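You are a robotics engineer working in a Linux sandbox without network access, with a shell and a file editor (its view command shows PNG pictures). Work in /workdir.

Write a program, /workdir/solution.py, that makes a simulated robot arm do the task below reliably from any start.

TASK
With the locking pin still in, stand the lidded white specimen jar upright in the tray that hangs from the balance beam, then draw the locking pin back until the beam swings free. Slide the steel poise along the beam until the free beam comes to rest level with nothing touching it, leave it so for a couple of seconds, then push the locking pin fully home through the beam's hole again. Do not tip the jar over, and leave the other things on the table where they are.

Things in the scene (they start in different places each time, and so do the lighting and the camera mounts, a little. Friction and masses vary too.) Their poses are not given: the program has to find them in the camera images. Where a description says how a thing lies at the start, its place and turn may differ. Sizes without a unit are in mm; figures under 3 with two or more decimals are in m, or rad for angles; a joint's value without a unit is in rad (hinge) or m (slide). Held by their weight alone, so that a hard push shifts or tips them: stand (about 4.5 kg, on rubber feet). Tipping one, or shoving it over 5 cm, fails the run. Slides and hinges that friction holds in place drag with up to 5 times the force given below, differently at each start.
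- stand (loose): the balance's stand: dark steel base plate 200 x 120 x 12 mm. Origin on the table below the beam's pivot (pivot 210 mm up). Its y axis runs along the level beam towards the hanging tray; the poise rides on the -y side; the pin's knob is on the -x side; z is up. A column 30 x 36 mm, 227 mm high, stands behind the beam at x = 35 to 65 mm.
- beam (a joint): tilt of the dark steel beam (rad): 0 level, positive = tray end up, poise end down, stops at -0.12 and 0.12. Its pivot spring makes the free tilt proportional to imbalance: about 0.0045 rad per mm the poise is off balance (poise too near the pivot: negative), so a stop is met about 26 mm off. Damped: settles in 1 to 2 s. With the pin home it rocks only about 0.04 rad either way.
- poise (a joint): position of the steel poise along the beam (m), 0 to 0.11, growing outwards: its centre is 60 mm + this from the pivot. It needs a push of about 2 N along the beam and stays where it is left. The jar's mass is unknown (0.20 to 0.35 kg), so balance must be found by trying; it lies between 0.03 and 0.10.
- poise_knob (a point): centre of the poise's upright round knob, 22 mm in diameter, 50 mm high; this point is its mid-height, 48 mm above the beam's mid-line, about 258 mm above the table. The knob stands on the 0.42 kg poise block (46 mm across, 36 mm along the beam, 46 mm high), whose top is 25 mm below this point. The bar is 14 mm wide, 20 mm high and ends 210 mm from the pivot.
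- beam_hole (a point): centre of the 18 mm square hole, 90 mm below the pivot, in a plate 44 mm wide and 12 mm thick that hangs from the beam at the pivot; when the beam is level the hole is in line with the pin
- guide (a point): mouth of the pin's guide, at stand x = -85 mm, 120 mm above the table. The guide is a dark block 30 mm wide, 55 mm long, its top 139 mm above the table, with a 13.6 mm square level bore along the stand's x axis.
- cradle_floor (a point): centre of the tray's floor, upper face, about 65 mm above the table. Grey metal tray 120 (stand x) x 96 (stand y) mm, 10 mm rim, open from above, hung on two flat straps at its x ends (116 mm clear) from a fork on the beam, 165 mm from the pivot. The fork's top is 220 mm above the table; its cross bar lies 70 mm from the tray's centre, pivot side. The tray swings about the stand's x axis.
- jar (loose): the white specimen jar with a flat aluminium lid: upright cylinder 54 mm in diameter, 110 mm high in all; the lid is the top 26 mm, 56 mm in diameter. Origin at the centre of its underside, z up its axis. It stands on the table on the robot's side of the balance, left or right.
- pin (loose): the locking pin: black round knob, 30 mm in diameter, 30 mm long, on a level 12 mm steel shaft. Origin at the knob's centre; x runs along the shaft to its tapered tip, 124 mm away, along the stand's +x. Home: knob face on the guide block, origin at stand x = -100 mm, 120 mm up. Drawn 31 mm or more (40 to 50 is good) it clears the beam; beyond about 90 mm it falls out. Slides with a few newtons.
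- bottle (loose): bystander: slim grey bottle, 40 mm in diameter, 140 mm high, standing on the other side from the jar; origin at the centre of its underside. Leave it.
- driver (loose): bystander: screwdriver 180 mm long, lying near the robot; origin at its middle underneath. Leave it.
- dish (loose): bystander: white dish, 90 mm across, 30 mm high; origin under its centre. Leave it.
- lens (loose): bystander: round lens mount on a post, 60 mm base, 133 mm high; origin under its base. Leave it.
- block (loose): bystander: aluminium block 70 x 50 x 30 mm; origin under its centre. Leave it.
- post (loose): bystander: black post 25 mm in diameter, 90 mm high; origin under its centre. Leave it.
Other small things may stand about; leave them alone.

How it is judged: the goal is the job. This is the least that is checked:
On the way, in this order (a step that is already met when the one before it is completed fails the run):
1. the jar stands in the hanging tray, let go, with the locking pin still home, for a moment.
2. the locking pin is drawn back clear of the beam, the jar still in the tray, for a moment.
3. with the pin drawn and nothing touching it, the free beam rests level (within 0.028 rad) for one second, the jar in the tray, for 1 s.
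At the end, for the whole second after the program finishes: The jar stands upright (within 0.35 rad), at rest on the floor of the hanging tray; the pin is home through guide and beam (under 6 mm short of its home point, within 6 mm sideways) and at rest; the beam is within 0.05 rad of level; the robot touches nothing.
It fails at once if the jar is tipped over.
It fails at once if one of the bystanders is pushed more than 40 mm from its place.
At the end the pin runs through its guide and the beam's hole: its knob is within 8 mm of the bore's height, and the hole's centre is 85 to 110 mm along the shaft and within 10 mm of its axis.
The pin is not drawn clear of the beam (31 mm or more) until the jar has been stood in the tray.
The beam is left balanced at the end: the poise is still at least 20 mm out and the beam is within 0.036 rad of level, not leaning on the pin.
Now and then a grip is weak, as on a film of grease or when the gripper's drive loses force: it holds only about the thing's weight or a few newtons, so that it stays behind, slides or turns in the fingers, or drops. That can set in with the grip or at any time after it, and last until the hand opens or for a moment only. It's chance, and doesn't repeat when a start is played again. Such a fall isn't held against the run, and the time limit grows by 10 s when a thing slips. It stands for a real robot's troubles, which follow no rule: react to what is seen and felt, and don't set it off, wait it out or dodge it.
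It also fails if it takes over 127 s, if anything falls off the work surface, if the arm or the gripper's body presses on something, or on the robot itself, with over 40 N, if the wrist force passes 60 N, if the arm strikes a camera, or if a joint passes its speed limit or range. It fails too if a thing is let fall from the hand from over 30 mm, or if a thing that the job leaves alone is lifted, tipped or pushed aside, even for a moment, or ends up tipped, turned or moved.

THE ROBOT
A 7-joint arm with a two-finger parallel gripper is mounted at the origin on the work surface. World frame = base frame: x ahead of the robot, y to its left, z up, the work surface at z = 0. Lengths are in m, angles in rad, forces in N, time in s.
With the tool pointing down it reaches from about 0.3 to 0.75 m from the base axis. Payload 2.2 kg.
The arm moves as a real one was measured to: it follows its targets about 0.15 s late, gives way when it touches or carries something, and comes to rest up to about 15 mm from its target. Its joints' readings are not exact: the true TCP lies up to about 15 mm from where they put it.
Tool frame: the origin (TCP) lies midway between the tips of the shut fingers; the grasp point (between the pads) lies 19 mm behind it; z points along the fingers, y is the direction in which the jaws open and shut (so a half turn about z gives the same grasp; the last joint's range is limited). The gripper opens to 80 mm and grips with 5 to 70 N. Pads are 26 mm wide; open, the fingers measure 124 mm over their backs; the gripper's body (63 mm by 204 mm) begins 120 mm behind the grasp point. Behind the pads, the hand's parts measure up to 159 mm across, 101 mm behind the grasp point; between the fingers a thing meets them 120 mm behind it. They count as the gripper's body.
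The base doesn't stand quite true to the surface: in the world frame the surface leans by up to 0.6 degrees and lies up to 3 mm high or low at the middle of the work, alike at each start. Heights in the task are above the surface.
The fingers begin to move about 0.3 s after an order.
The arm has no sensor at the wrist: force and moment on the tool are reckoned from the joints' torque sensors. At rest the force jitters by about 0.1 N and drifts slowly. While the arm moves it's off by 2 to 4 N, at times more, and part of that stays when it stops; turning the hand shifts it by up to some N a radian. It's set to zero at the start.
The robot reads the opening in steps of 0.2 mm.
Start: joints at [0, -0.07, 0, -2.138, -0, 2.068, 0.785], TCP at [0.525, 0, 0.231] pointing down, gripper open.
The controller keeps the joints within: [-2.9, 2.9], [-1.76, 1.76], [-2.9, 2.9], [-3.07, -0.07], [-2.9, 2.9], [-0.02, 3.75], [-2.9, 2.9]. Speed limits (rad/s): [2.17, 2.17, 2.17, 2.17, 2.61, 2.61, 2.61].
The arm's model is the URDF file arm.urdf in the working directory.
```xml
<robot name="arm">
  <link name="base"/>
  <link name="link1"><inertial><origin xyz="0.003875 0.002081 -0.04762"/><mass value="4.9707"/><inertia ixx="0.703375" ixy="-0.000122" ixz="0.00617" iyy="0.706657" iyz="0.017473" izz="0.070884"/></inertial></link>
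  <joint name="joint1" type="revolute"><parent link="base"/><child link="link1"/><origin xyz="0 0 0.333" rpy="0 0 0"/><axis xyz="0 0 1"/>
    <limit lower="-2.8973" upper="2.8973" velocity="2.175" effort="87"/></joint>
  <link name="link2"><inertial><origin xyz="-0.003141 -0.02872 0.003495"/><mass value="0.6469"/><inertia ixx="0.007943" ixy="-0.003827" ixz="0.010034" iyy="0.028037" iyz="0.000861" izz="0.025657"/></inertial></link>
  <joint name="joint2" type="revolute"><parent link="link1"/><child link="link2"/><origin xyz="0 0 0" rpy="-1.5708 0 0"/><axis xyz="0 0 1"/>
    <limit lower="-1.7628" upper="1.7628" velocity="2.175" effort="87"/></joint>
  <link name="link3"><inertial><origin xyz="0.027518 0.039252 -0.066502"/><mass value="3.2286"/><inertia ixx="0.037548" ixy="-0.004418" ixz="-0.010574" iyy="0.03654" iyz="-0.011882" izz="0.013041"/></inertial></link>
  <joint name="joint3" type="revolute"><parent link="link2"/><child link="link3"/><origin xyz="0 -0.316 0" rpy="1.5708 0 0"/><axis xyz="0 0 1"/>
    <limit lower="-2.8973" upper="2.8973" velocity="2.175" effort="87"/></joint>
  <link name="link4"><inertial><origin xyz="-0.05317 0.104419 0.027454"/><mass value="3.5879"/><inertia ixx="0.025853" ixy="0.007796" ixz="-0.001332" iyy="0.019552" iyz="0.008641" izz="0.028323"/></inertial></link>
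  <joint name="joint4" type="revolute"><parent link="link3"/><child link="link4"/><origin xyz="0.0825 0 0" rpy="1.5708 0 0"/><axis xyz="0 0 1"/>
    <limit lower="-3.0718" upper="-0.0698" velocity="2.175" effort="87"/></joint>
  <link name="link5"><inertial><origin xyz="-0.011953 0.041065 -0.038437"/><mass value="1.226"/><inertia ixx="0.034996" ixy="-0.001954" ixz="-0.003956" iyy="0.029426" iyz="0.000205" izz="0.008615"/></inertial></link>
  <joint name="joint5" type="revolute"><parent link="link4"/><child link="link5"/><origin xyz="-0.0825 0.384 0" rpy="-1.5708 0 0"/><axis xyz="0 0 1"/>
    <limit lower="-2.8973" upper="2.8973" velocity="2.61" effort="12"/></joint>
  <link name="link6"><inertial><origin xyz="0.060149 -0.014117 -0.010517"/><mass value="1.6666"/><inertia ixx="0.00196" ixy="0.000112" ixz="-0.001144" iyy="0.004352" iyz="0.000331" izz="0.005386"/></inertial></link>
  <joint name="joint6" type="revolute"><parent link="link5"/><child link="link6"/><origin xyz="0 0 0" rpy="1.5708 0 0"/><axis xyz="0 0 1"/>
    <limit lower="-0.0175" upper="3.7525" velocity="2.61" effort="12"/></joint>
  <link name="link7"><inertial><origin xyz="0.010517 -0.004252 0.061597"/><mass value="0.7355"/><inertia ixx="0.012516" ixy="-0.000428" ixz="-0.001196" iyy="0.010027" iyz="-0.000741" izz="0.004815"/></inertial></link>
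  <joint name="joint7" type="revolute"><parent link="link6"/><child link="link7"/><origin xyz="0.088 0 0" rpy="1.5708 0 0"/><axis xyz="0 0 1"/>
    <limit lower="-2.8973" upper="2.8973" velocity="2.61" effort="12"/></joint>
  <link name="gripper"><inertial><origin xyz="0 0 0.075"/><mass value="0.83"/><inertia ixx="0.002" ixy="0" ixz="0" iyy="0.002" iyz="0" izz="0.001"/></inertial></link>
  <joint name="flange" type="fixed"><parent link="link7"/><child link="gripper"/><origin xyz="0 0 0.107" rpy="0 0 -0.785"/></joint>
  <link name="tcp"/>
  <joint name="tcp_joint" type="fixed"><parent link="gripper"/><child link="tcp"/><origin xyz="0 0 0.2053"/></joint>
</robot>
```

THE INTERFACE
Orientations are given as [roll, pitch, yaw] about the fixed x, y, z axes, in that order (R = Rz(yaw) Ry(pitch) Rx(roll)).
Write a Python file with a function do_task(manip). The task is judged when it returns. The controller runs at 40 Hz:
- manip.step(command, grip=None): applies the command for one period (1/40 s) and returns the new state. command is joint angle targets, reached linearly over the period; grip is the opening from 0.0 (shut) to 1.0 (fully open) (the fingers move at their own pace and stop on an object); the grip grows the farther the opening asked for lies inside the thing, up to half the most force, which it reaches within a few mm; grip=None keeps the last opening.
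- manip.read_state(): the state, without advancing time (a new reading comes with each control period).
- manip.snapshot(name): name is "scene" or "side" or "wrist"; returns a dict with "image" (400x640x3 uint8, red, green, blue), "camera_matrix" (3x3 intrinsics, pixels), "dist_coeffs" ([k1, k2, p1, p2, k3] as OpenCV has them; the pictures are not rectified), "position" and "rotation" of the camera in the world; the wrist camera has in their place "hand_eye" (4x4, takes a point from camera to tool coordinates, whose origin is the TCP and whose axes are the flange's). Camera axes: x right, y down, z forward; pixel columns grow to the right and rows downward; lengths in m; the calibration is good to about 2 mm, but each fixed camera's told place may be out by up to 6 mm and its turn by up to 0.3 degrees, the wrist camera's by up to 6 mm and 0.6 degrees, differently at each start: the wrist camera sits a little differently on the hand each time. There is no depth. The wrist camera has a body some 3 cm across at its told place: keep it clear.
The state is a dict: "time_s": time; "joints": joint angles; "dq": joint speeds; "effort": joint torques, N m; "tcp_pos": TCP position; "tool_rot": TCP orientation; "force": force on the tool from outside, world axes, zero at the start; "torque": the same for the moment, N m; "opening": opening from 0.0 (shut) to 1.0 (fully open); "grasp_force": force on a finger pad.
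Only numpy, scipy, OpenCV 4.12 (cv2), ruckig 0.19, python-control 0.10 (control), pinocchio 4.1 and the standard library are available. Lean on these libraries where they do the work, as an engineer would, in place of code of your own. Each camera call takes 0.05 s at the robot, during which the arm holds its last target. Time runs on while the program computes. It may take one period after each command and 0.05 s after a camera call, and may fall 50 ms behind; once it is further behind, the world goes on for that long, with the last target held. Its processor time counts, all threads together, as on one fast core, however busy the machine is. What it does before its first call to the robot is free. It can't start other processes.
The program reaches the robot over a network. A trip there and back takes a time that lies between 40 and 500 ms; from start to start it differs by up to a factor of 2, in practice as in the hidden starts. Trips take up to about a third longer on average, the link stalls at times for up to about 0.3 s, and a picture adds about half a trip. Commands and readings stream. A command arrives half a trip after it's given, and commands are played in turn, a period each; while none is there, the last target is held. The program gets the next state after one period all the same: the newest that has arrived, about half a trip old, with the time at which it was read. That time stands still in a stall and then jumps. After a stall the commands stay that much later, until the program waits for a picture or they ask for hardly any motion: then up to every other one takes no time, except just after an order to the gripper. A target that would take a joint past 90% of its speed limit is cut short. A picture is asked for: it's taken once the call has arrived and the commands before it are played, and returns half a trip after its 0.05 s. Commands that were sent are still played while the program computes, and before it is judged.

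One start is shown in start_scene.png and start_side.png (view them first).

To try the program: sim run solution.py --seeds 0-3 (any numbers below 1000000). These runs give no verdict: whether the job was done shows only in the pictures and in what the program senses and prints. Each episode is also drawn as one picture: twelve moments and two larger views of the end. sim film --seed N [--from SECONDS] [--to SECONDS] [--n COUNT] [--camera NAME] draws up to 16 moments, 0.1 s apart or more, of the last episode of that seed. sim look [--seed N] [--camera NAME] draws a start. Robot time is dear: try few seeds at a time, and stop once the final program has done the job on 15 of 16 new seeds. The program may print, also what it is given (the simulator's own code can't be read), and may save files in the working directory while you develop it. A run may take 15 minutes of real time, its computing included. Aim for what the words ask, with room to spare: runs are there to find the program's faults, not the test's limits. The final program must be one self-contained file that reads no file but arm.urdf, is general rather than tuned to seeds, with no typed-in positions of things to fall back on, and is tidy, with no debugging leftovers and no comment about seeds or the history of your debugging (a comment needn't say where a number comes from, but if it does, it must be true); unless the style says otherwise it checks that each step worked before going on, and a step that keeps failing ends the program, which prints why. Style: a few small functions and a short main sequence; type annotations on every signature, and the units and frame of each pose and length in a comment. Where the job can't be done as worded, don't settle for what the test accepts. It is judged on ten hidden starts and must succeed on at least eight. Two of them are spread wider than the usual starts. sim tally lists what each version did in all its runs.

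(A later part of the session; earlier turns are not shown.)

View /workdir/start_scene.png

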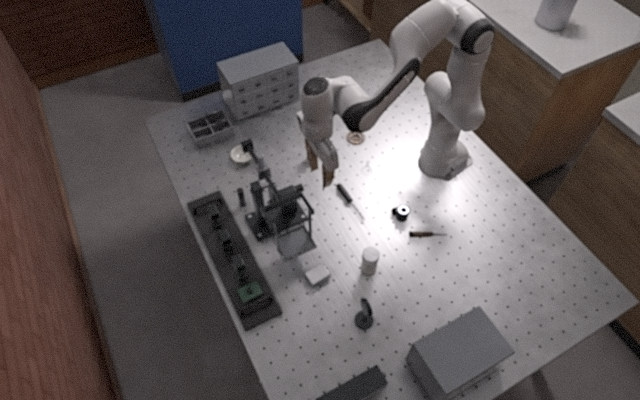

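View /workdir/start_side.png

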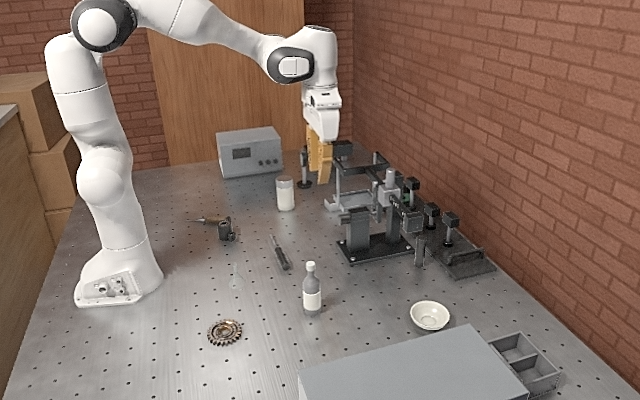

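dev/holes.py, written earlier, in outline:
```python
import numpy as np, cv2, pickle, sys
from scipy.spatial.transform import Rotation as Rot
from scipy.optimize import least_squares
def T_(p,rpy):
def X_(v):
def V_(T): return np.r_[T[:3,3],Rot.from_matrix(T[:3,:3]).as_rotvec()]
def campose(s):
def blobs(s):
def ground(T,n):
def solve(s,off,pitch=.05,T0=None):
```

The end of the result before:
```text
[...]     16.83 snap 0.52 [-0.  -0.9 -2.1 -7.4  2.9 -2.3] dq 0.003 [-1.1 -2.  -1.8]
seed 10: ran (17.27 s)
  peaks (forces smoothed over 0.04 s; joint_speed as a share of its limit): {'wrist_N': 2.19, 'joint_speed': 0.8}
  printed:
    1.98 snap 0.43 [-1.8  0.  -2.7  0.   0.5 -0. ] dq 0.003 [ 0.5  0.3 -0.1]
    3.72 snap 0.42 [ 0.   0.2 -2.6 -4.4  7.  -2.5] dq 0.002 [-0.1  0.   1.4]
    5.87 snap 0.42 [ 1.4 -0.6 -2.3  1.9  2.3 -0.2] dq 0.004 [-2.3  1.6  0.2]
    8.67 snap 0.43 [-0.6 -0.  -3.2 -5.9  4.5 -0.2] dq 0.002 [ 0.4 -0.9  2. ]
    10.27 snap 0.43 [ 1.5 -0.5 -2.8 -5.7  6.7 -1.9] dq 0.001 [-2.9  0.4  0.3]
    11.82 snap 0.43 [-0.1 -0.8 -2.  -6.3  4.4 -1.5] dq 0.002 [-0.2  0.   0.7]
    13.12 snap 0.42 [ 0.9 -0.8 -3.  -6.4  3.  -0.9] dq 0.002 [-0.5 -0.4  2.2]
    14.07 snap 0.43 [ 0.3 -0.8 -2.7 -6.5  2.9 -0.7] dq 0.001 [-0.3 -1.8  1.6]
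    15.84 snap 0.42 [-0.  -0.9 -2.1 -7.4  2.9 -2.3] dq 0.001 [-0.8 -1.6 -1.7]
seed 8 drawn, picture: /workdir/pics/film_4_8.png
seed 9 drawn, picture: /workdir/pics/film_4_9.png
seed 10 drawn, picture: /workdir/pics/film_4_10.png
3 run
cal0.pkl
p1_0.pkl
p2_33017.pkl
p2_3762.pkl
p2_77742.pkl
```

```bash
cd /workdir; cat > dev/dims.py <<'E'
"""offline: fit box dimensions using hole-calibrated cameras"""
from holes import *
from scipy.spatial import ConvexHull
import glob
B=dict(
base=('stand',[-100,100,-60,60,0,12]),column=('stand',[35,65,-18,18,12,227]),guide=('stand',[-85,-30,-15,15,12,139]),
bar=('beam',[-7,7,-210,95,-10,10]),cross=('beam',[-72,72,89,101,-10,10]),armA=('beam',[-72,-64,95,175,-10,10]),armB=('beam',[64,72,95,175,-10,10]),
end=('beam',[-20,20,-230,-210,-18,18]),plate=('beam',[-6,6,-22,22,-110,-10]),
poise=('poise',[-23,23,-18,18,-23,23]),tray=('tray',[-62,62,-50,50,-149,-135]),strapA=('tray',[-62,-58,-10,10,-140,8]),strapB=('tray',[58,62,-10,10,-140,8]))
def frames(v):
    S=T_(v[:3],v[3:6]);b=S@T_([0,0,.21],[v[6],0,0])
    return dict(stand=S,beam=b,poise=b@T_([0,-.06-v[7],0],[0,0,0]),tray=b@T_([0,.165,0],[-v[6],0,0]))
def proj(s,P):
    T=s['T'];p=(P-T[:3,3])@T[:3,:3];n=p[:,:2]/p[:,2:];n=n*(1+s['dist_coeffs'][0]*(n**2).sum(1,keepdims=True));K=s['camera_matrix'];return n*K[0,0]+K[:2,2]
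E_=[(a,b) for a in range(8) for b in range(a) if bin(a^b).count('1')==1]
def verts(d): return np.array([[d[i&1],d[2+(i>>1&1)],d[4+(i>>2)]] for i in range(8)])*1e-3
def draw(s,v,B,k=3):
    im=(255*(s['image'][:,:,::-1]/255.)**.6).astype(np.uint8);im=cv2.resize(im,None,fx=k,fy=k,interpolation=cv2.INTER_CUBIC);F=frames(v)
    for n,(p,d) in B.items():
        u=(proj(s,verts(d)@F[p][:3,:3].T+F[p][:3,3])+.5)*k-.5
        cv2.polylines(im,[(u[ConvexHull(u).vertices]*16).astype(np.int32)],True,(0,0,255),1,cv2.LINE_AA,4)
    return im
if __name__=='__main__':
    sh=pickle.load(open('data/cal0.pkl','rb'))
    def tri(obs):
        return least_squares(lambda P:np.concatenate([proj(sh[i],P[None])[0]-u for i,u in obs]),[.5,0,.1]).x
    a=lambda x,y:(7,np.array([220+x/4-.375,y/4-.375]));b=lambda x,y:(6,np.array([100+x/4-.375,(y-960)/4-.375]))
    pts=dict(knobtop=tri([a(1355,266),b(1103,1303)]),screwL=tri([a(560,835),b(667,1550)]),screwR=tri([a(788,870),b(888,1581)]),basecL=tri([a(518,858),b(637,1575)]),
      crosscorner=tri([a(512,572),b(353,1527)]),colFL=tri([a(830,208),b(660,1095)]),colFR=tri([a(967,218),b(813,1108)]),endtopFL=tri([a(1643,402),b(1565,1308)]),guideFR=tri([a(805,770),b(787,1597)]),guideBR=tri([a(818,602),b(803,1413)]))
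    for k,p in pts.items():print(k,p)
    d=pts['screwL']-pts['screwR'];yaw=np.arctan2(-d[0],d[1]);c=(pts['colFL']+pts['colFR'])/2-.035*np.array([np.cos(yaw),np.sin(yaw),0]);print(yaw,c)
    S=T_([c[0],c[1],0],[0,0,yaw])
    for k,p in pts.items():print(k,(p-S[:3,3])@S[:3,:3]*1000)
E
python dev/dims.py
```

```text
knobtop [ 0.544  -0.1974  0.2768]
screwL [ 0.4765 -0.0566  0.0164]
screwR [ 0.4609 -0.1452  0.0158]
basecL [ 0.4674 -0.0412  0.0106]
crosscorner [ 0.5027 -0.0232  0.2239]
colFL [ 0.5941 -0.1068  0.2313]
colFR [ 0.5899 -0.1402  0.2323]
endtopFL [ 0.5433 -0.3112  0.2179]
guideFR [ 0.4718 -0.1176  0.1372]
guideBR [ 0.5264 -0.126   0.1362]
-0.1737372670695698 [ 0.5575 -0.1174  0.2318]
knobtop [  0.4557 -81.0633 276.8409]
screwL [-90.3183  45.8719  16.4034]
screwR [-90.3183 -44.0787  15.823 ]
basecL [-101.8907   59.4668   10.6384]
crosscorner [-70.3359  83.3593 223.8781]
colFL [ 34.2169  16.8181 231.3057]
colFR [ 35.7831 -16.8181 232.2951]
endtopFL [  19.5045 -193.3506  217.8982]
guideFR [-84.4384 -14.9899 137.1554]
guideBR [-29.1949 -13.8182 136.216 ]
```

```bash
cd /workdir; cat > dev/dims2.py <<'E'
from dims import *
from scipy.ndimage import map_coordinates as mc
B['end']=('beam',[-20,20,-215,-195,-16,16]);B['cross']=('beam',[-72,72,88,102,-10,10])
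names=list(B);D0=np.array([B[n][1] for n in names],float)
sh=[s for s in pickle.load(open('data/cal0.pkl','rb')) if s['name']=='wrist'][:9]
for s in sh:
    s['g']=cv2.GaussianBlur(np.sqrt(s['image'].astype(np.float32).mean(2)),(0,0),.6)
    im=s['image'].astype(float);m=((im[...,0]-im[...,2])>.3*im[...,0]+3).astype(np.uint8);m[:220]=0
    s['m']=cv2.dilate(cv2.morphologyEx(cv2.morphologyEx(m,cv2.MORPH_OPEN,np.ones((3,3))),cv2.MORPH_CLOSE,np.ones((21,21))),np.ones((9,9)))
x=np.r_[.5575,-.1174,0,0,0,-.1737,.04,.005,D0.ravel()*1e-3]
def world(x,I):
    F=frames(x);D=x[8:].reshape(-1,6)*1e3;V=np.array([verts(d)@F[B[n][0]][:3,:3].T+F[B[n][0]][:3,3] for n,d in zip(names,D)])
    b,i,j=I[:,:3].astype(int).T;t=I[:,3:];return V[b,i]*(1-t)+V[b,j]*t,V[b,j]-V[b,i]
for R in(6,5,4,3,2.5,2,2,1.5):
    F=frames(x);D=x[8:].reshape(-1,6);M=[]
    for s in sh:
        c=s['T'][:3,3];I=[]
        for b,n in enumerate(names):
            T=F[B[n][0]];cl=(c-T[:3,3])@T[:3,:3];d=D[b];V=verts(d*1e3)
            for i,j in E_:
                fr=[(cl[a]>d[2*a+1]) if i>>a&1 else (cl[a]<d[2*a]) for a in range(3) if not (i^j)>>a&1]
                if fr[0]!=fr[1]:
                    N=max(int(np.linalg.norm(V[i]-V[j])/.003),2);I+=[(b,i,j,(k+.5)/N) for k in range(N)]
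        I=np.array(I);P,Tg=world(x,I);ok=np.ones(len(P),bool)
        for b,n in enumerate(names):
            T=F[B[n][0]];cl=(c-T[:3,3])@T[:3,:3];pl=(P-T[:3,3])@T[:3,:3];d=D[b].reshape(3,2)+[-.001,.001]
            t=(d[None]-cl[None,:,None])/(pl-cl)[:,:,None];ok&=~((t.min(2).max(1)<np.minimum(t.max(2).min(1),1))&(I[:,0]!=b))
        u=proj(s,P);t=proj(s,P+Tg*.01)-u;t/=np.linalg.norm(t,axis=1)[:,None];nn=t[:,::-1]*[1,-1]
        ok&=(u>8).all(1)&(u<[632,392]).all(1);ok[ok]&=s['m'][u[ok,1].astype(int),u[ok,0].astype(int)]==0
        I,u,nn=I[ok],u[ok],nn[ok];o=np.arange(-R-.5,R+.51,.125);U=u[:,None]+o[None,:,None]*nn[:,None]
        p=mc(s['g'],[U[...,1],U[...,0]],order=3);g=np.abs(p[:,8:]-p[:,:-8]);k=g.argmax(1);ok=(g.max(1)>.45)&(k>0)&(k<g.shape[1]-1)
        M.append((s,I[ok],(u+nn*o[4:-4][k][:,None])[ok],nn[ok]))
    sig=np.full(D0.shape,3.);
    for n in('column','guide','poise'):sig[names.index(n)]=.05
    sig[names.index('bar'),[0,1,4,5]]=.05;sig[names.index('end')]=10
    def r(x): return np.r_[np.concatenate([((proj(s,world(x,I)[0])-u)*nn).sum(1) for s,I,u,nn in M]),(x[8:]*1e3-D0.ravel())/sig.ravel()*.3,x[2:5]*3000]
    o=least_squares(r,x,loss='soft_l1',f_scale=.3,x_scale=.001,max_nfev=8);x=o.x;print(R,x[:8],np.median(np.abs(o.fun)))
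for n,d in zip(names,x[8:].reshape(-1,6)):print(n,np.round(d*1e3,1));B[n]=(B[n][0],d*1e3)
cv2.imwrite('m.png',np.vstack([draw(sh[i],x,B)[:750] for i in(4,5)]))
E
python dev/dims2.py
```

View /workdir/m.png

```text
6 [ 0.5573 -0.1172  0.0009  0.0011  0.0005 -0.1736  0.0413  0.0059] 0.6038834297323488
5 [ 0.5577 -0.1171  0.0012 -0.     -0.0016 -0.1733  0.0441  0.006 ] 0.4221772839806115
4 [ 0.5583 -0.117   0.0007  0.     -0.002  -0.1725  0.0541  0.0072] 0.35784614247090996
3 [ 0.5581 -0.1168  0.0007  0.     -0.001  -0.1726  0.058   0.0074] 0.2918824721814716
2.5 [ 0.5579 -0.1167  0.0007 -0.     -0.0003 -0.1724  0.0591  0.0075] 0.2637305233030445
2 [ 0.5579 -0.1166  0.0007 -0.0001 -0.0001 -0.1725  0.0598  0.0076] 0.2533014894445711
2 [ 0.5578 -0.1166  0.0007 -0.0001 -0.0001 -0.1725  0.0599  0.0077] 0.25034216388543196
1.5 [ 0.5578 -0.1166  0.0008 -0.0001 -0.0001 -0.1727  0.06    0.0077] 0.24017141783008963
base [-104.7   94.6  -60.3   59.3    1.1    9.8]
column [ 35.4  64.3 -17.8  16.8  12.  230.4]
guide [-84.4 -30.1 -14.6  14.8  13.  138.9]
bar [  -6.9    6.1 -209.9   95.   -10.1   10.1]
cross [-71.5  71.4  83.1  94.1 -11.4   9.8]
armA [-71.3 -64.6  95.  174.2 -10.9   9.9]
armB [ 64.   71.7  95.  174.   -9.8   8.9]
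end [ -19.8   19.2 -210.1 -190.9  -10.1   19.6]
plate [  -6.3   -6.2  -22.    21.3 -113.   -10. ]
poise [-20.8  22.1 -18.   18.  -23.   22.6]
tray [ -56.7   56.5  -44.8   44.5 -136.6 -136.1]
strapA [ -61.5  -62.    -8.7   11.  -137.2    7.8]
strapB [  58.2   61.8   -9.1    8.3 -142.7    5.7]
```

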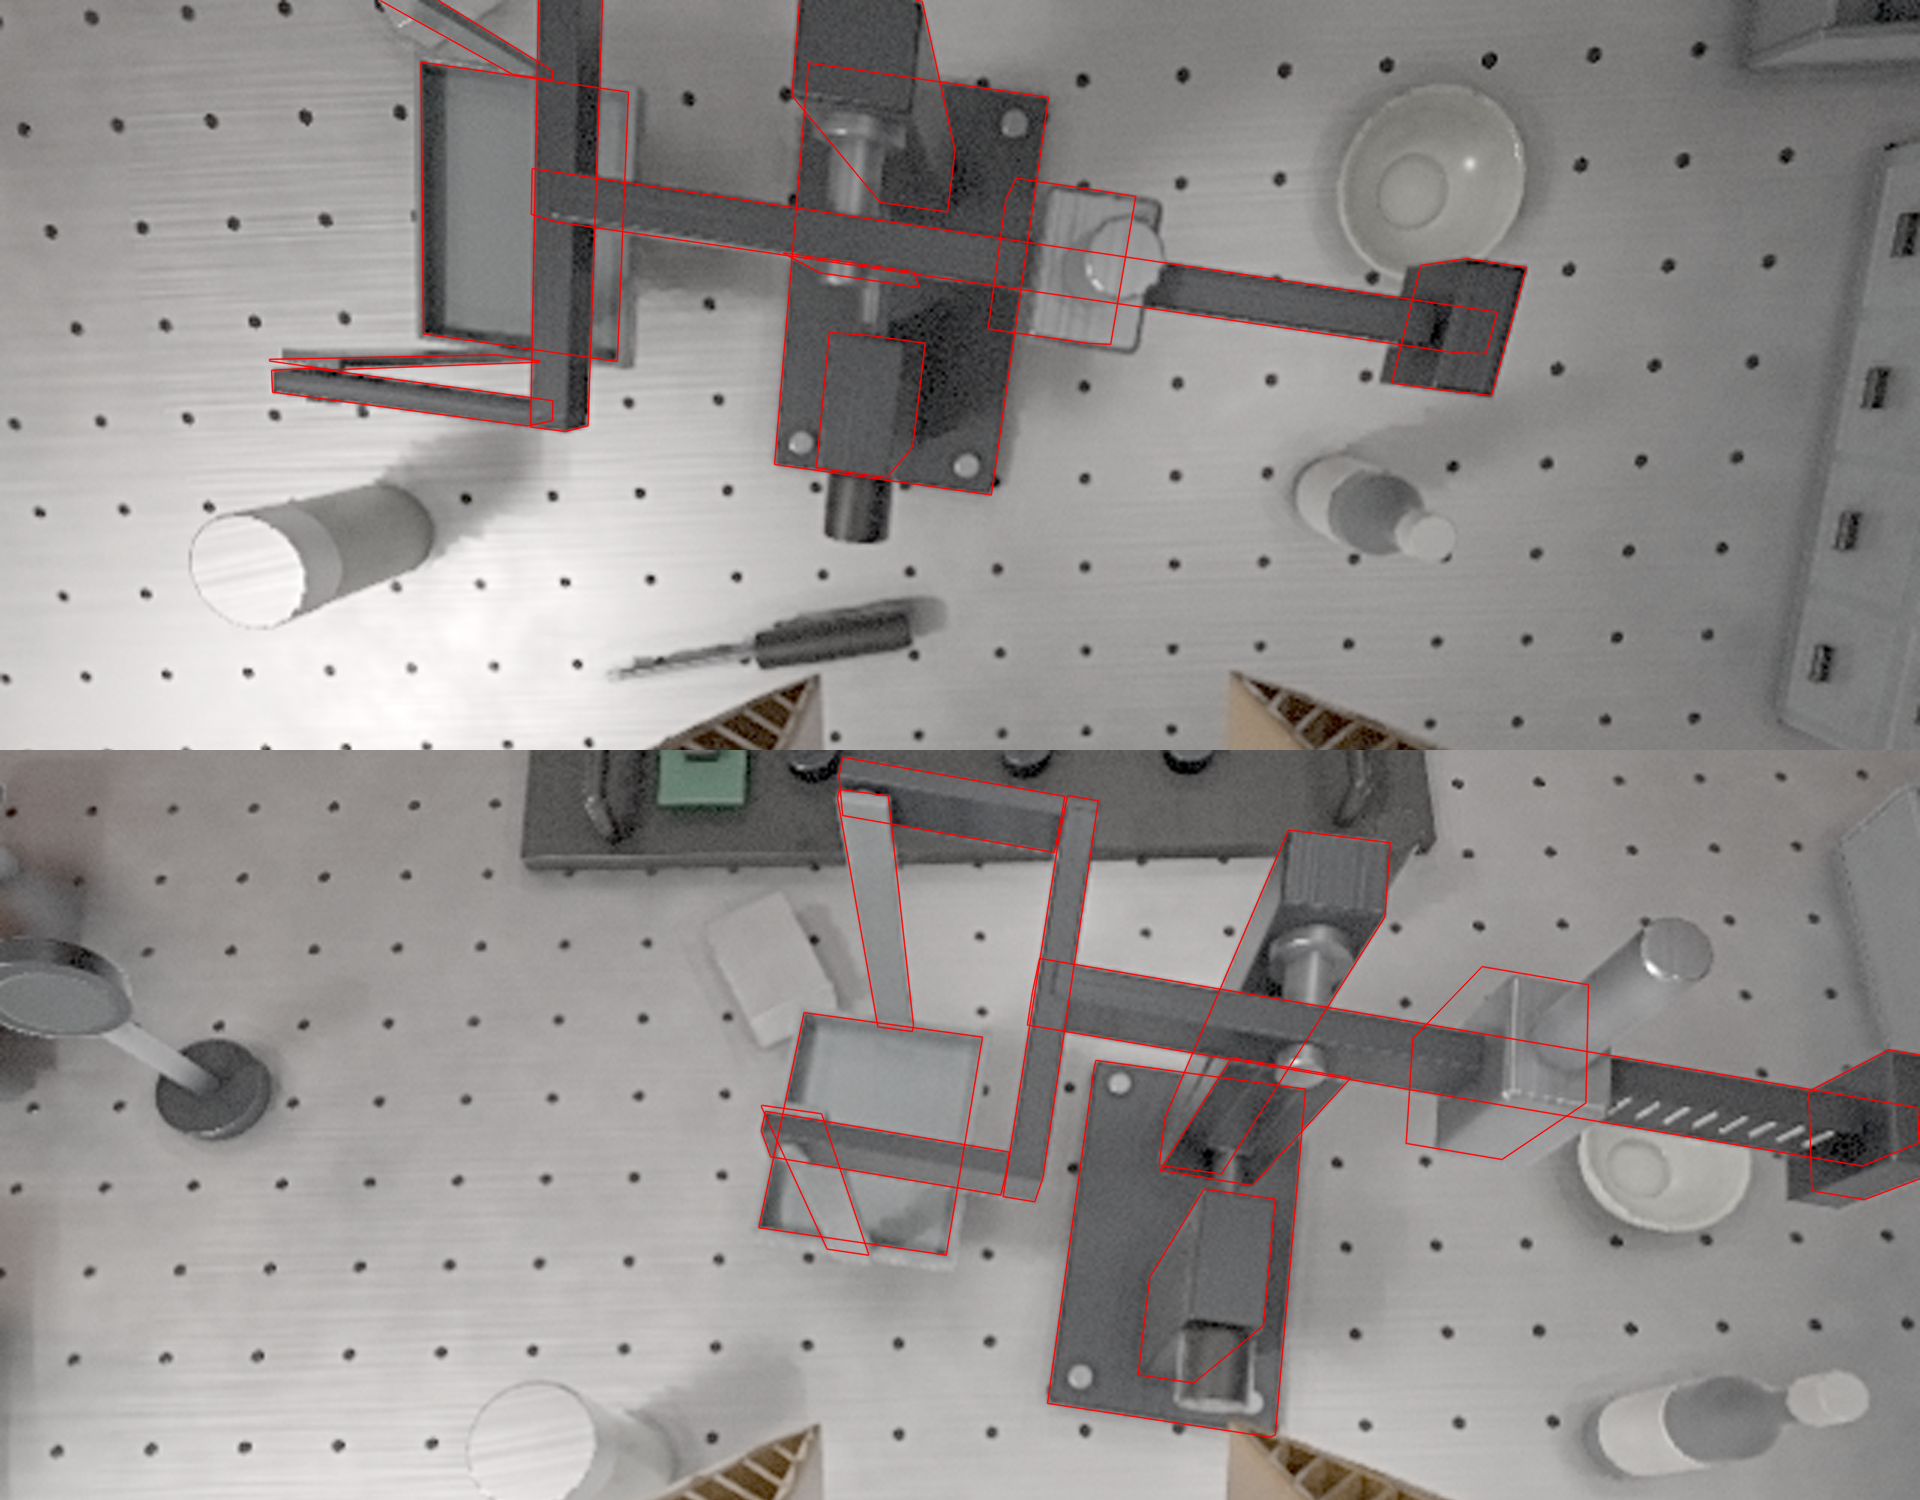

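```bash
cd /workdir; python - <<'E'
s=open('dev/dims2.py').read()
s=s.replace("[-20,20,-215,-195,-16,16]","[-20,20,-210,-190,-20,20]").replace("[-72,72,88,102,-10,10])","[-72,72,83,95,-10,10]);B['base']=('stand',[-105,95,-60,60,0,12]);B['column']=('stand',[35,65,-18,18,12,230]);B['tray']=('tray',[-60,60,-48,48,-149,-135]);B['plate']=('beam',[-6,6,-22,22,-112,-10])")
s=s.replace(".04,.005,",".055,.017,").replace("np.sqrt(s['image'].astype(np.float32).mean(2))","(s['image'].astype(np.float32).mean(2))").replace("g.max(1)>.45","g.max(1)>6").replace("(6,5,4,3,2.5,2,2,1.5)","(3,2.5,2,2,1.5,1.5,1.5)")
s=s.replace("for n in('column','guide','poise')","for n in('guide','poise')").replace("for i in(4,5)","for i in(1,6)")
open('dev/dims2.py','w').write(s)
E
python dev/dims2.py
```

View /workdir/m.png

```text
3 [ 0.5576 -0.1169  0.0001  0.0004 -0.     -0.1732  0.0552  0.0172] 0.2958849161497258
2.5 [ 0.5578 -0.1163  0.0007 -0.0001 -0.0001 -0.1724  0.0603  0.0189] 0.2698989214715884
2 [ 0.5579 -0.1166  0.0006  0.0001 -0.     -0.1725  0.0595  0.0181] 0.2549645282351893
2 [ 0.5578 -0.1166  0.0007  0.0001 -0.0001 -0.1724  0.0601  0.0176] 0.2523186354699698
1.5 [ 0.5578 -0.1166  0.0008  0.0001 -0.     -0.1725  0.0604  0.0177] 0.24191303235269207
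1.5 [ 0.5578 -0.1166  0.0008  0.     -0.     -0.1726  0.0604  0.0176] 0.24617834975268996
1.5 [ 0.5578 -0.1166  0.0008  0.     -0.     -0.1726  0.0604  0.0177] 0.24735844899999568
base [-104.8   94.8  -60.4   59.5    1.1    9.9]
column [ 35.3  64.4 -17.7  16.9  12.2 230.7]
guide [-84.2 -30.  -14.6  14.9  12.1 139. ]
bar [  -7.     6.3 -210.    95.   -10.    10. ]
cross [-71.5  71.4  83.1  94.2 -11.4  10. ]
armA [-71.4 -64.4  95.  174.3 -10.9   9.8]
armB [ 64.1  71.8  95.  174.1  -9.9   8.8]
end [ -19.8   19.4 -210.  -190.6  -19.6   20. ]
plate [  -6.2    5.7  -22.1   19.1 -113.7  -10. ]
poise [-22.5  22.4 -17.1  17.1 -23.   21.2]
tray [ -59.7   56.7  -48.    44.7 -152.  -136.4]
strapA [ -62.1  -58.1   -7.9    8.9 -152.2    5.6]
strapB [  58.3   61.9   -9.1    8.4 -140.5    5.4]
```

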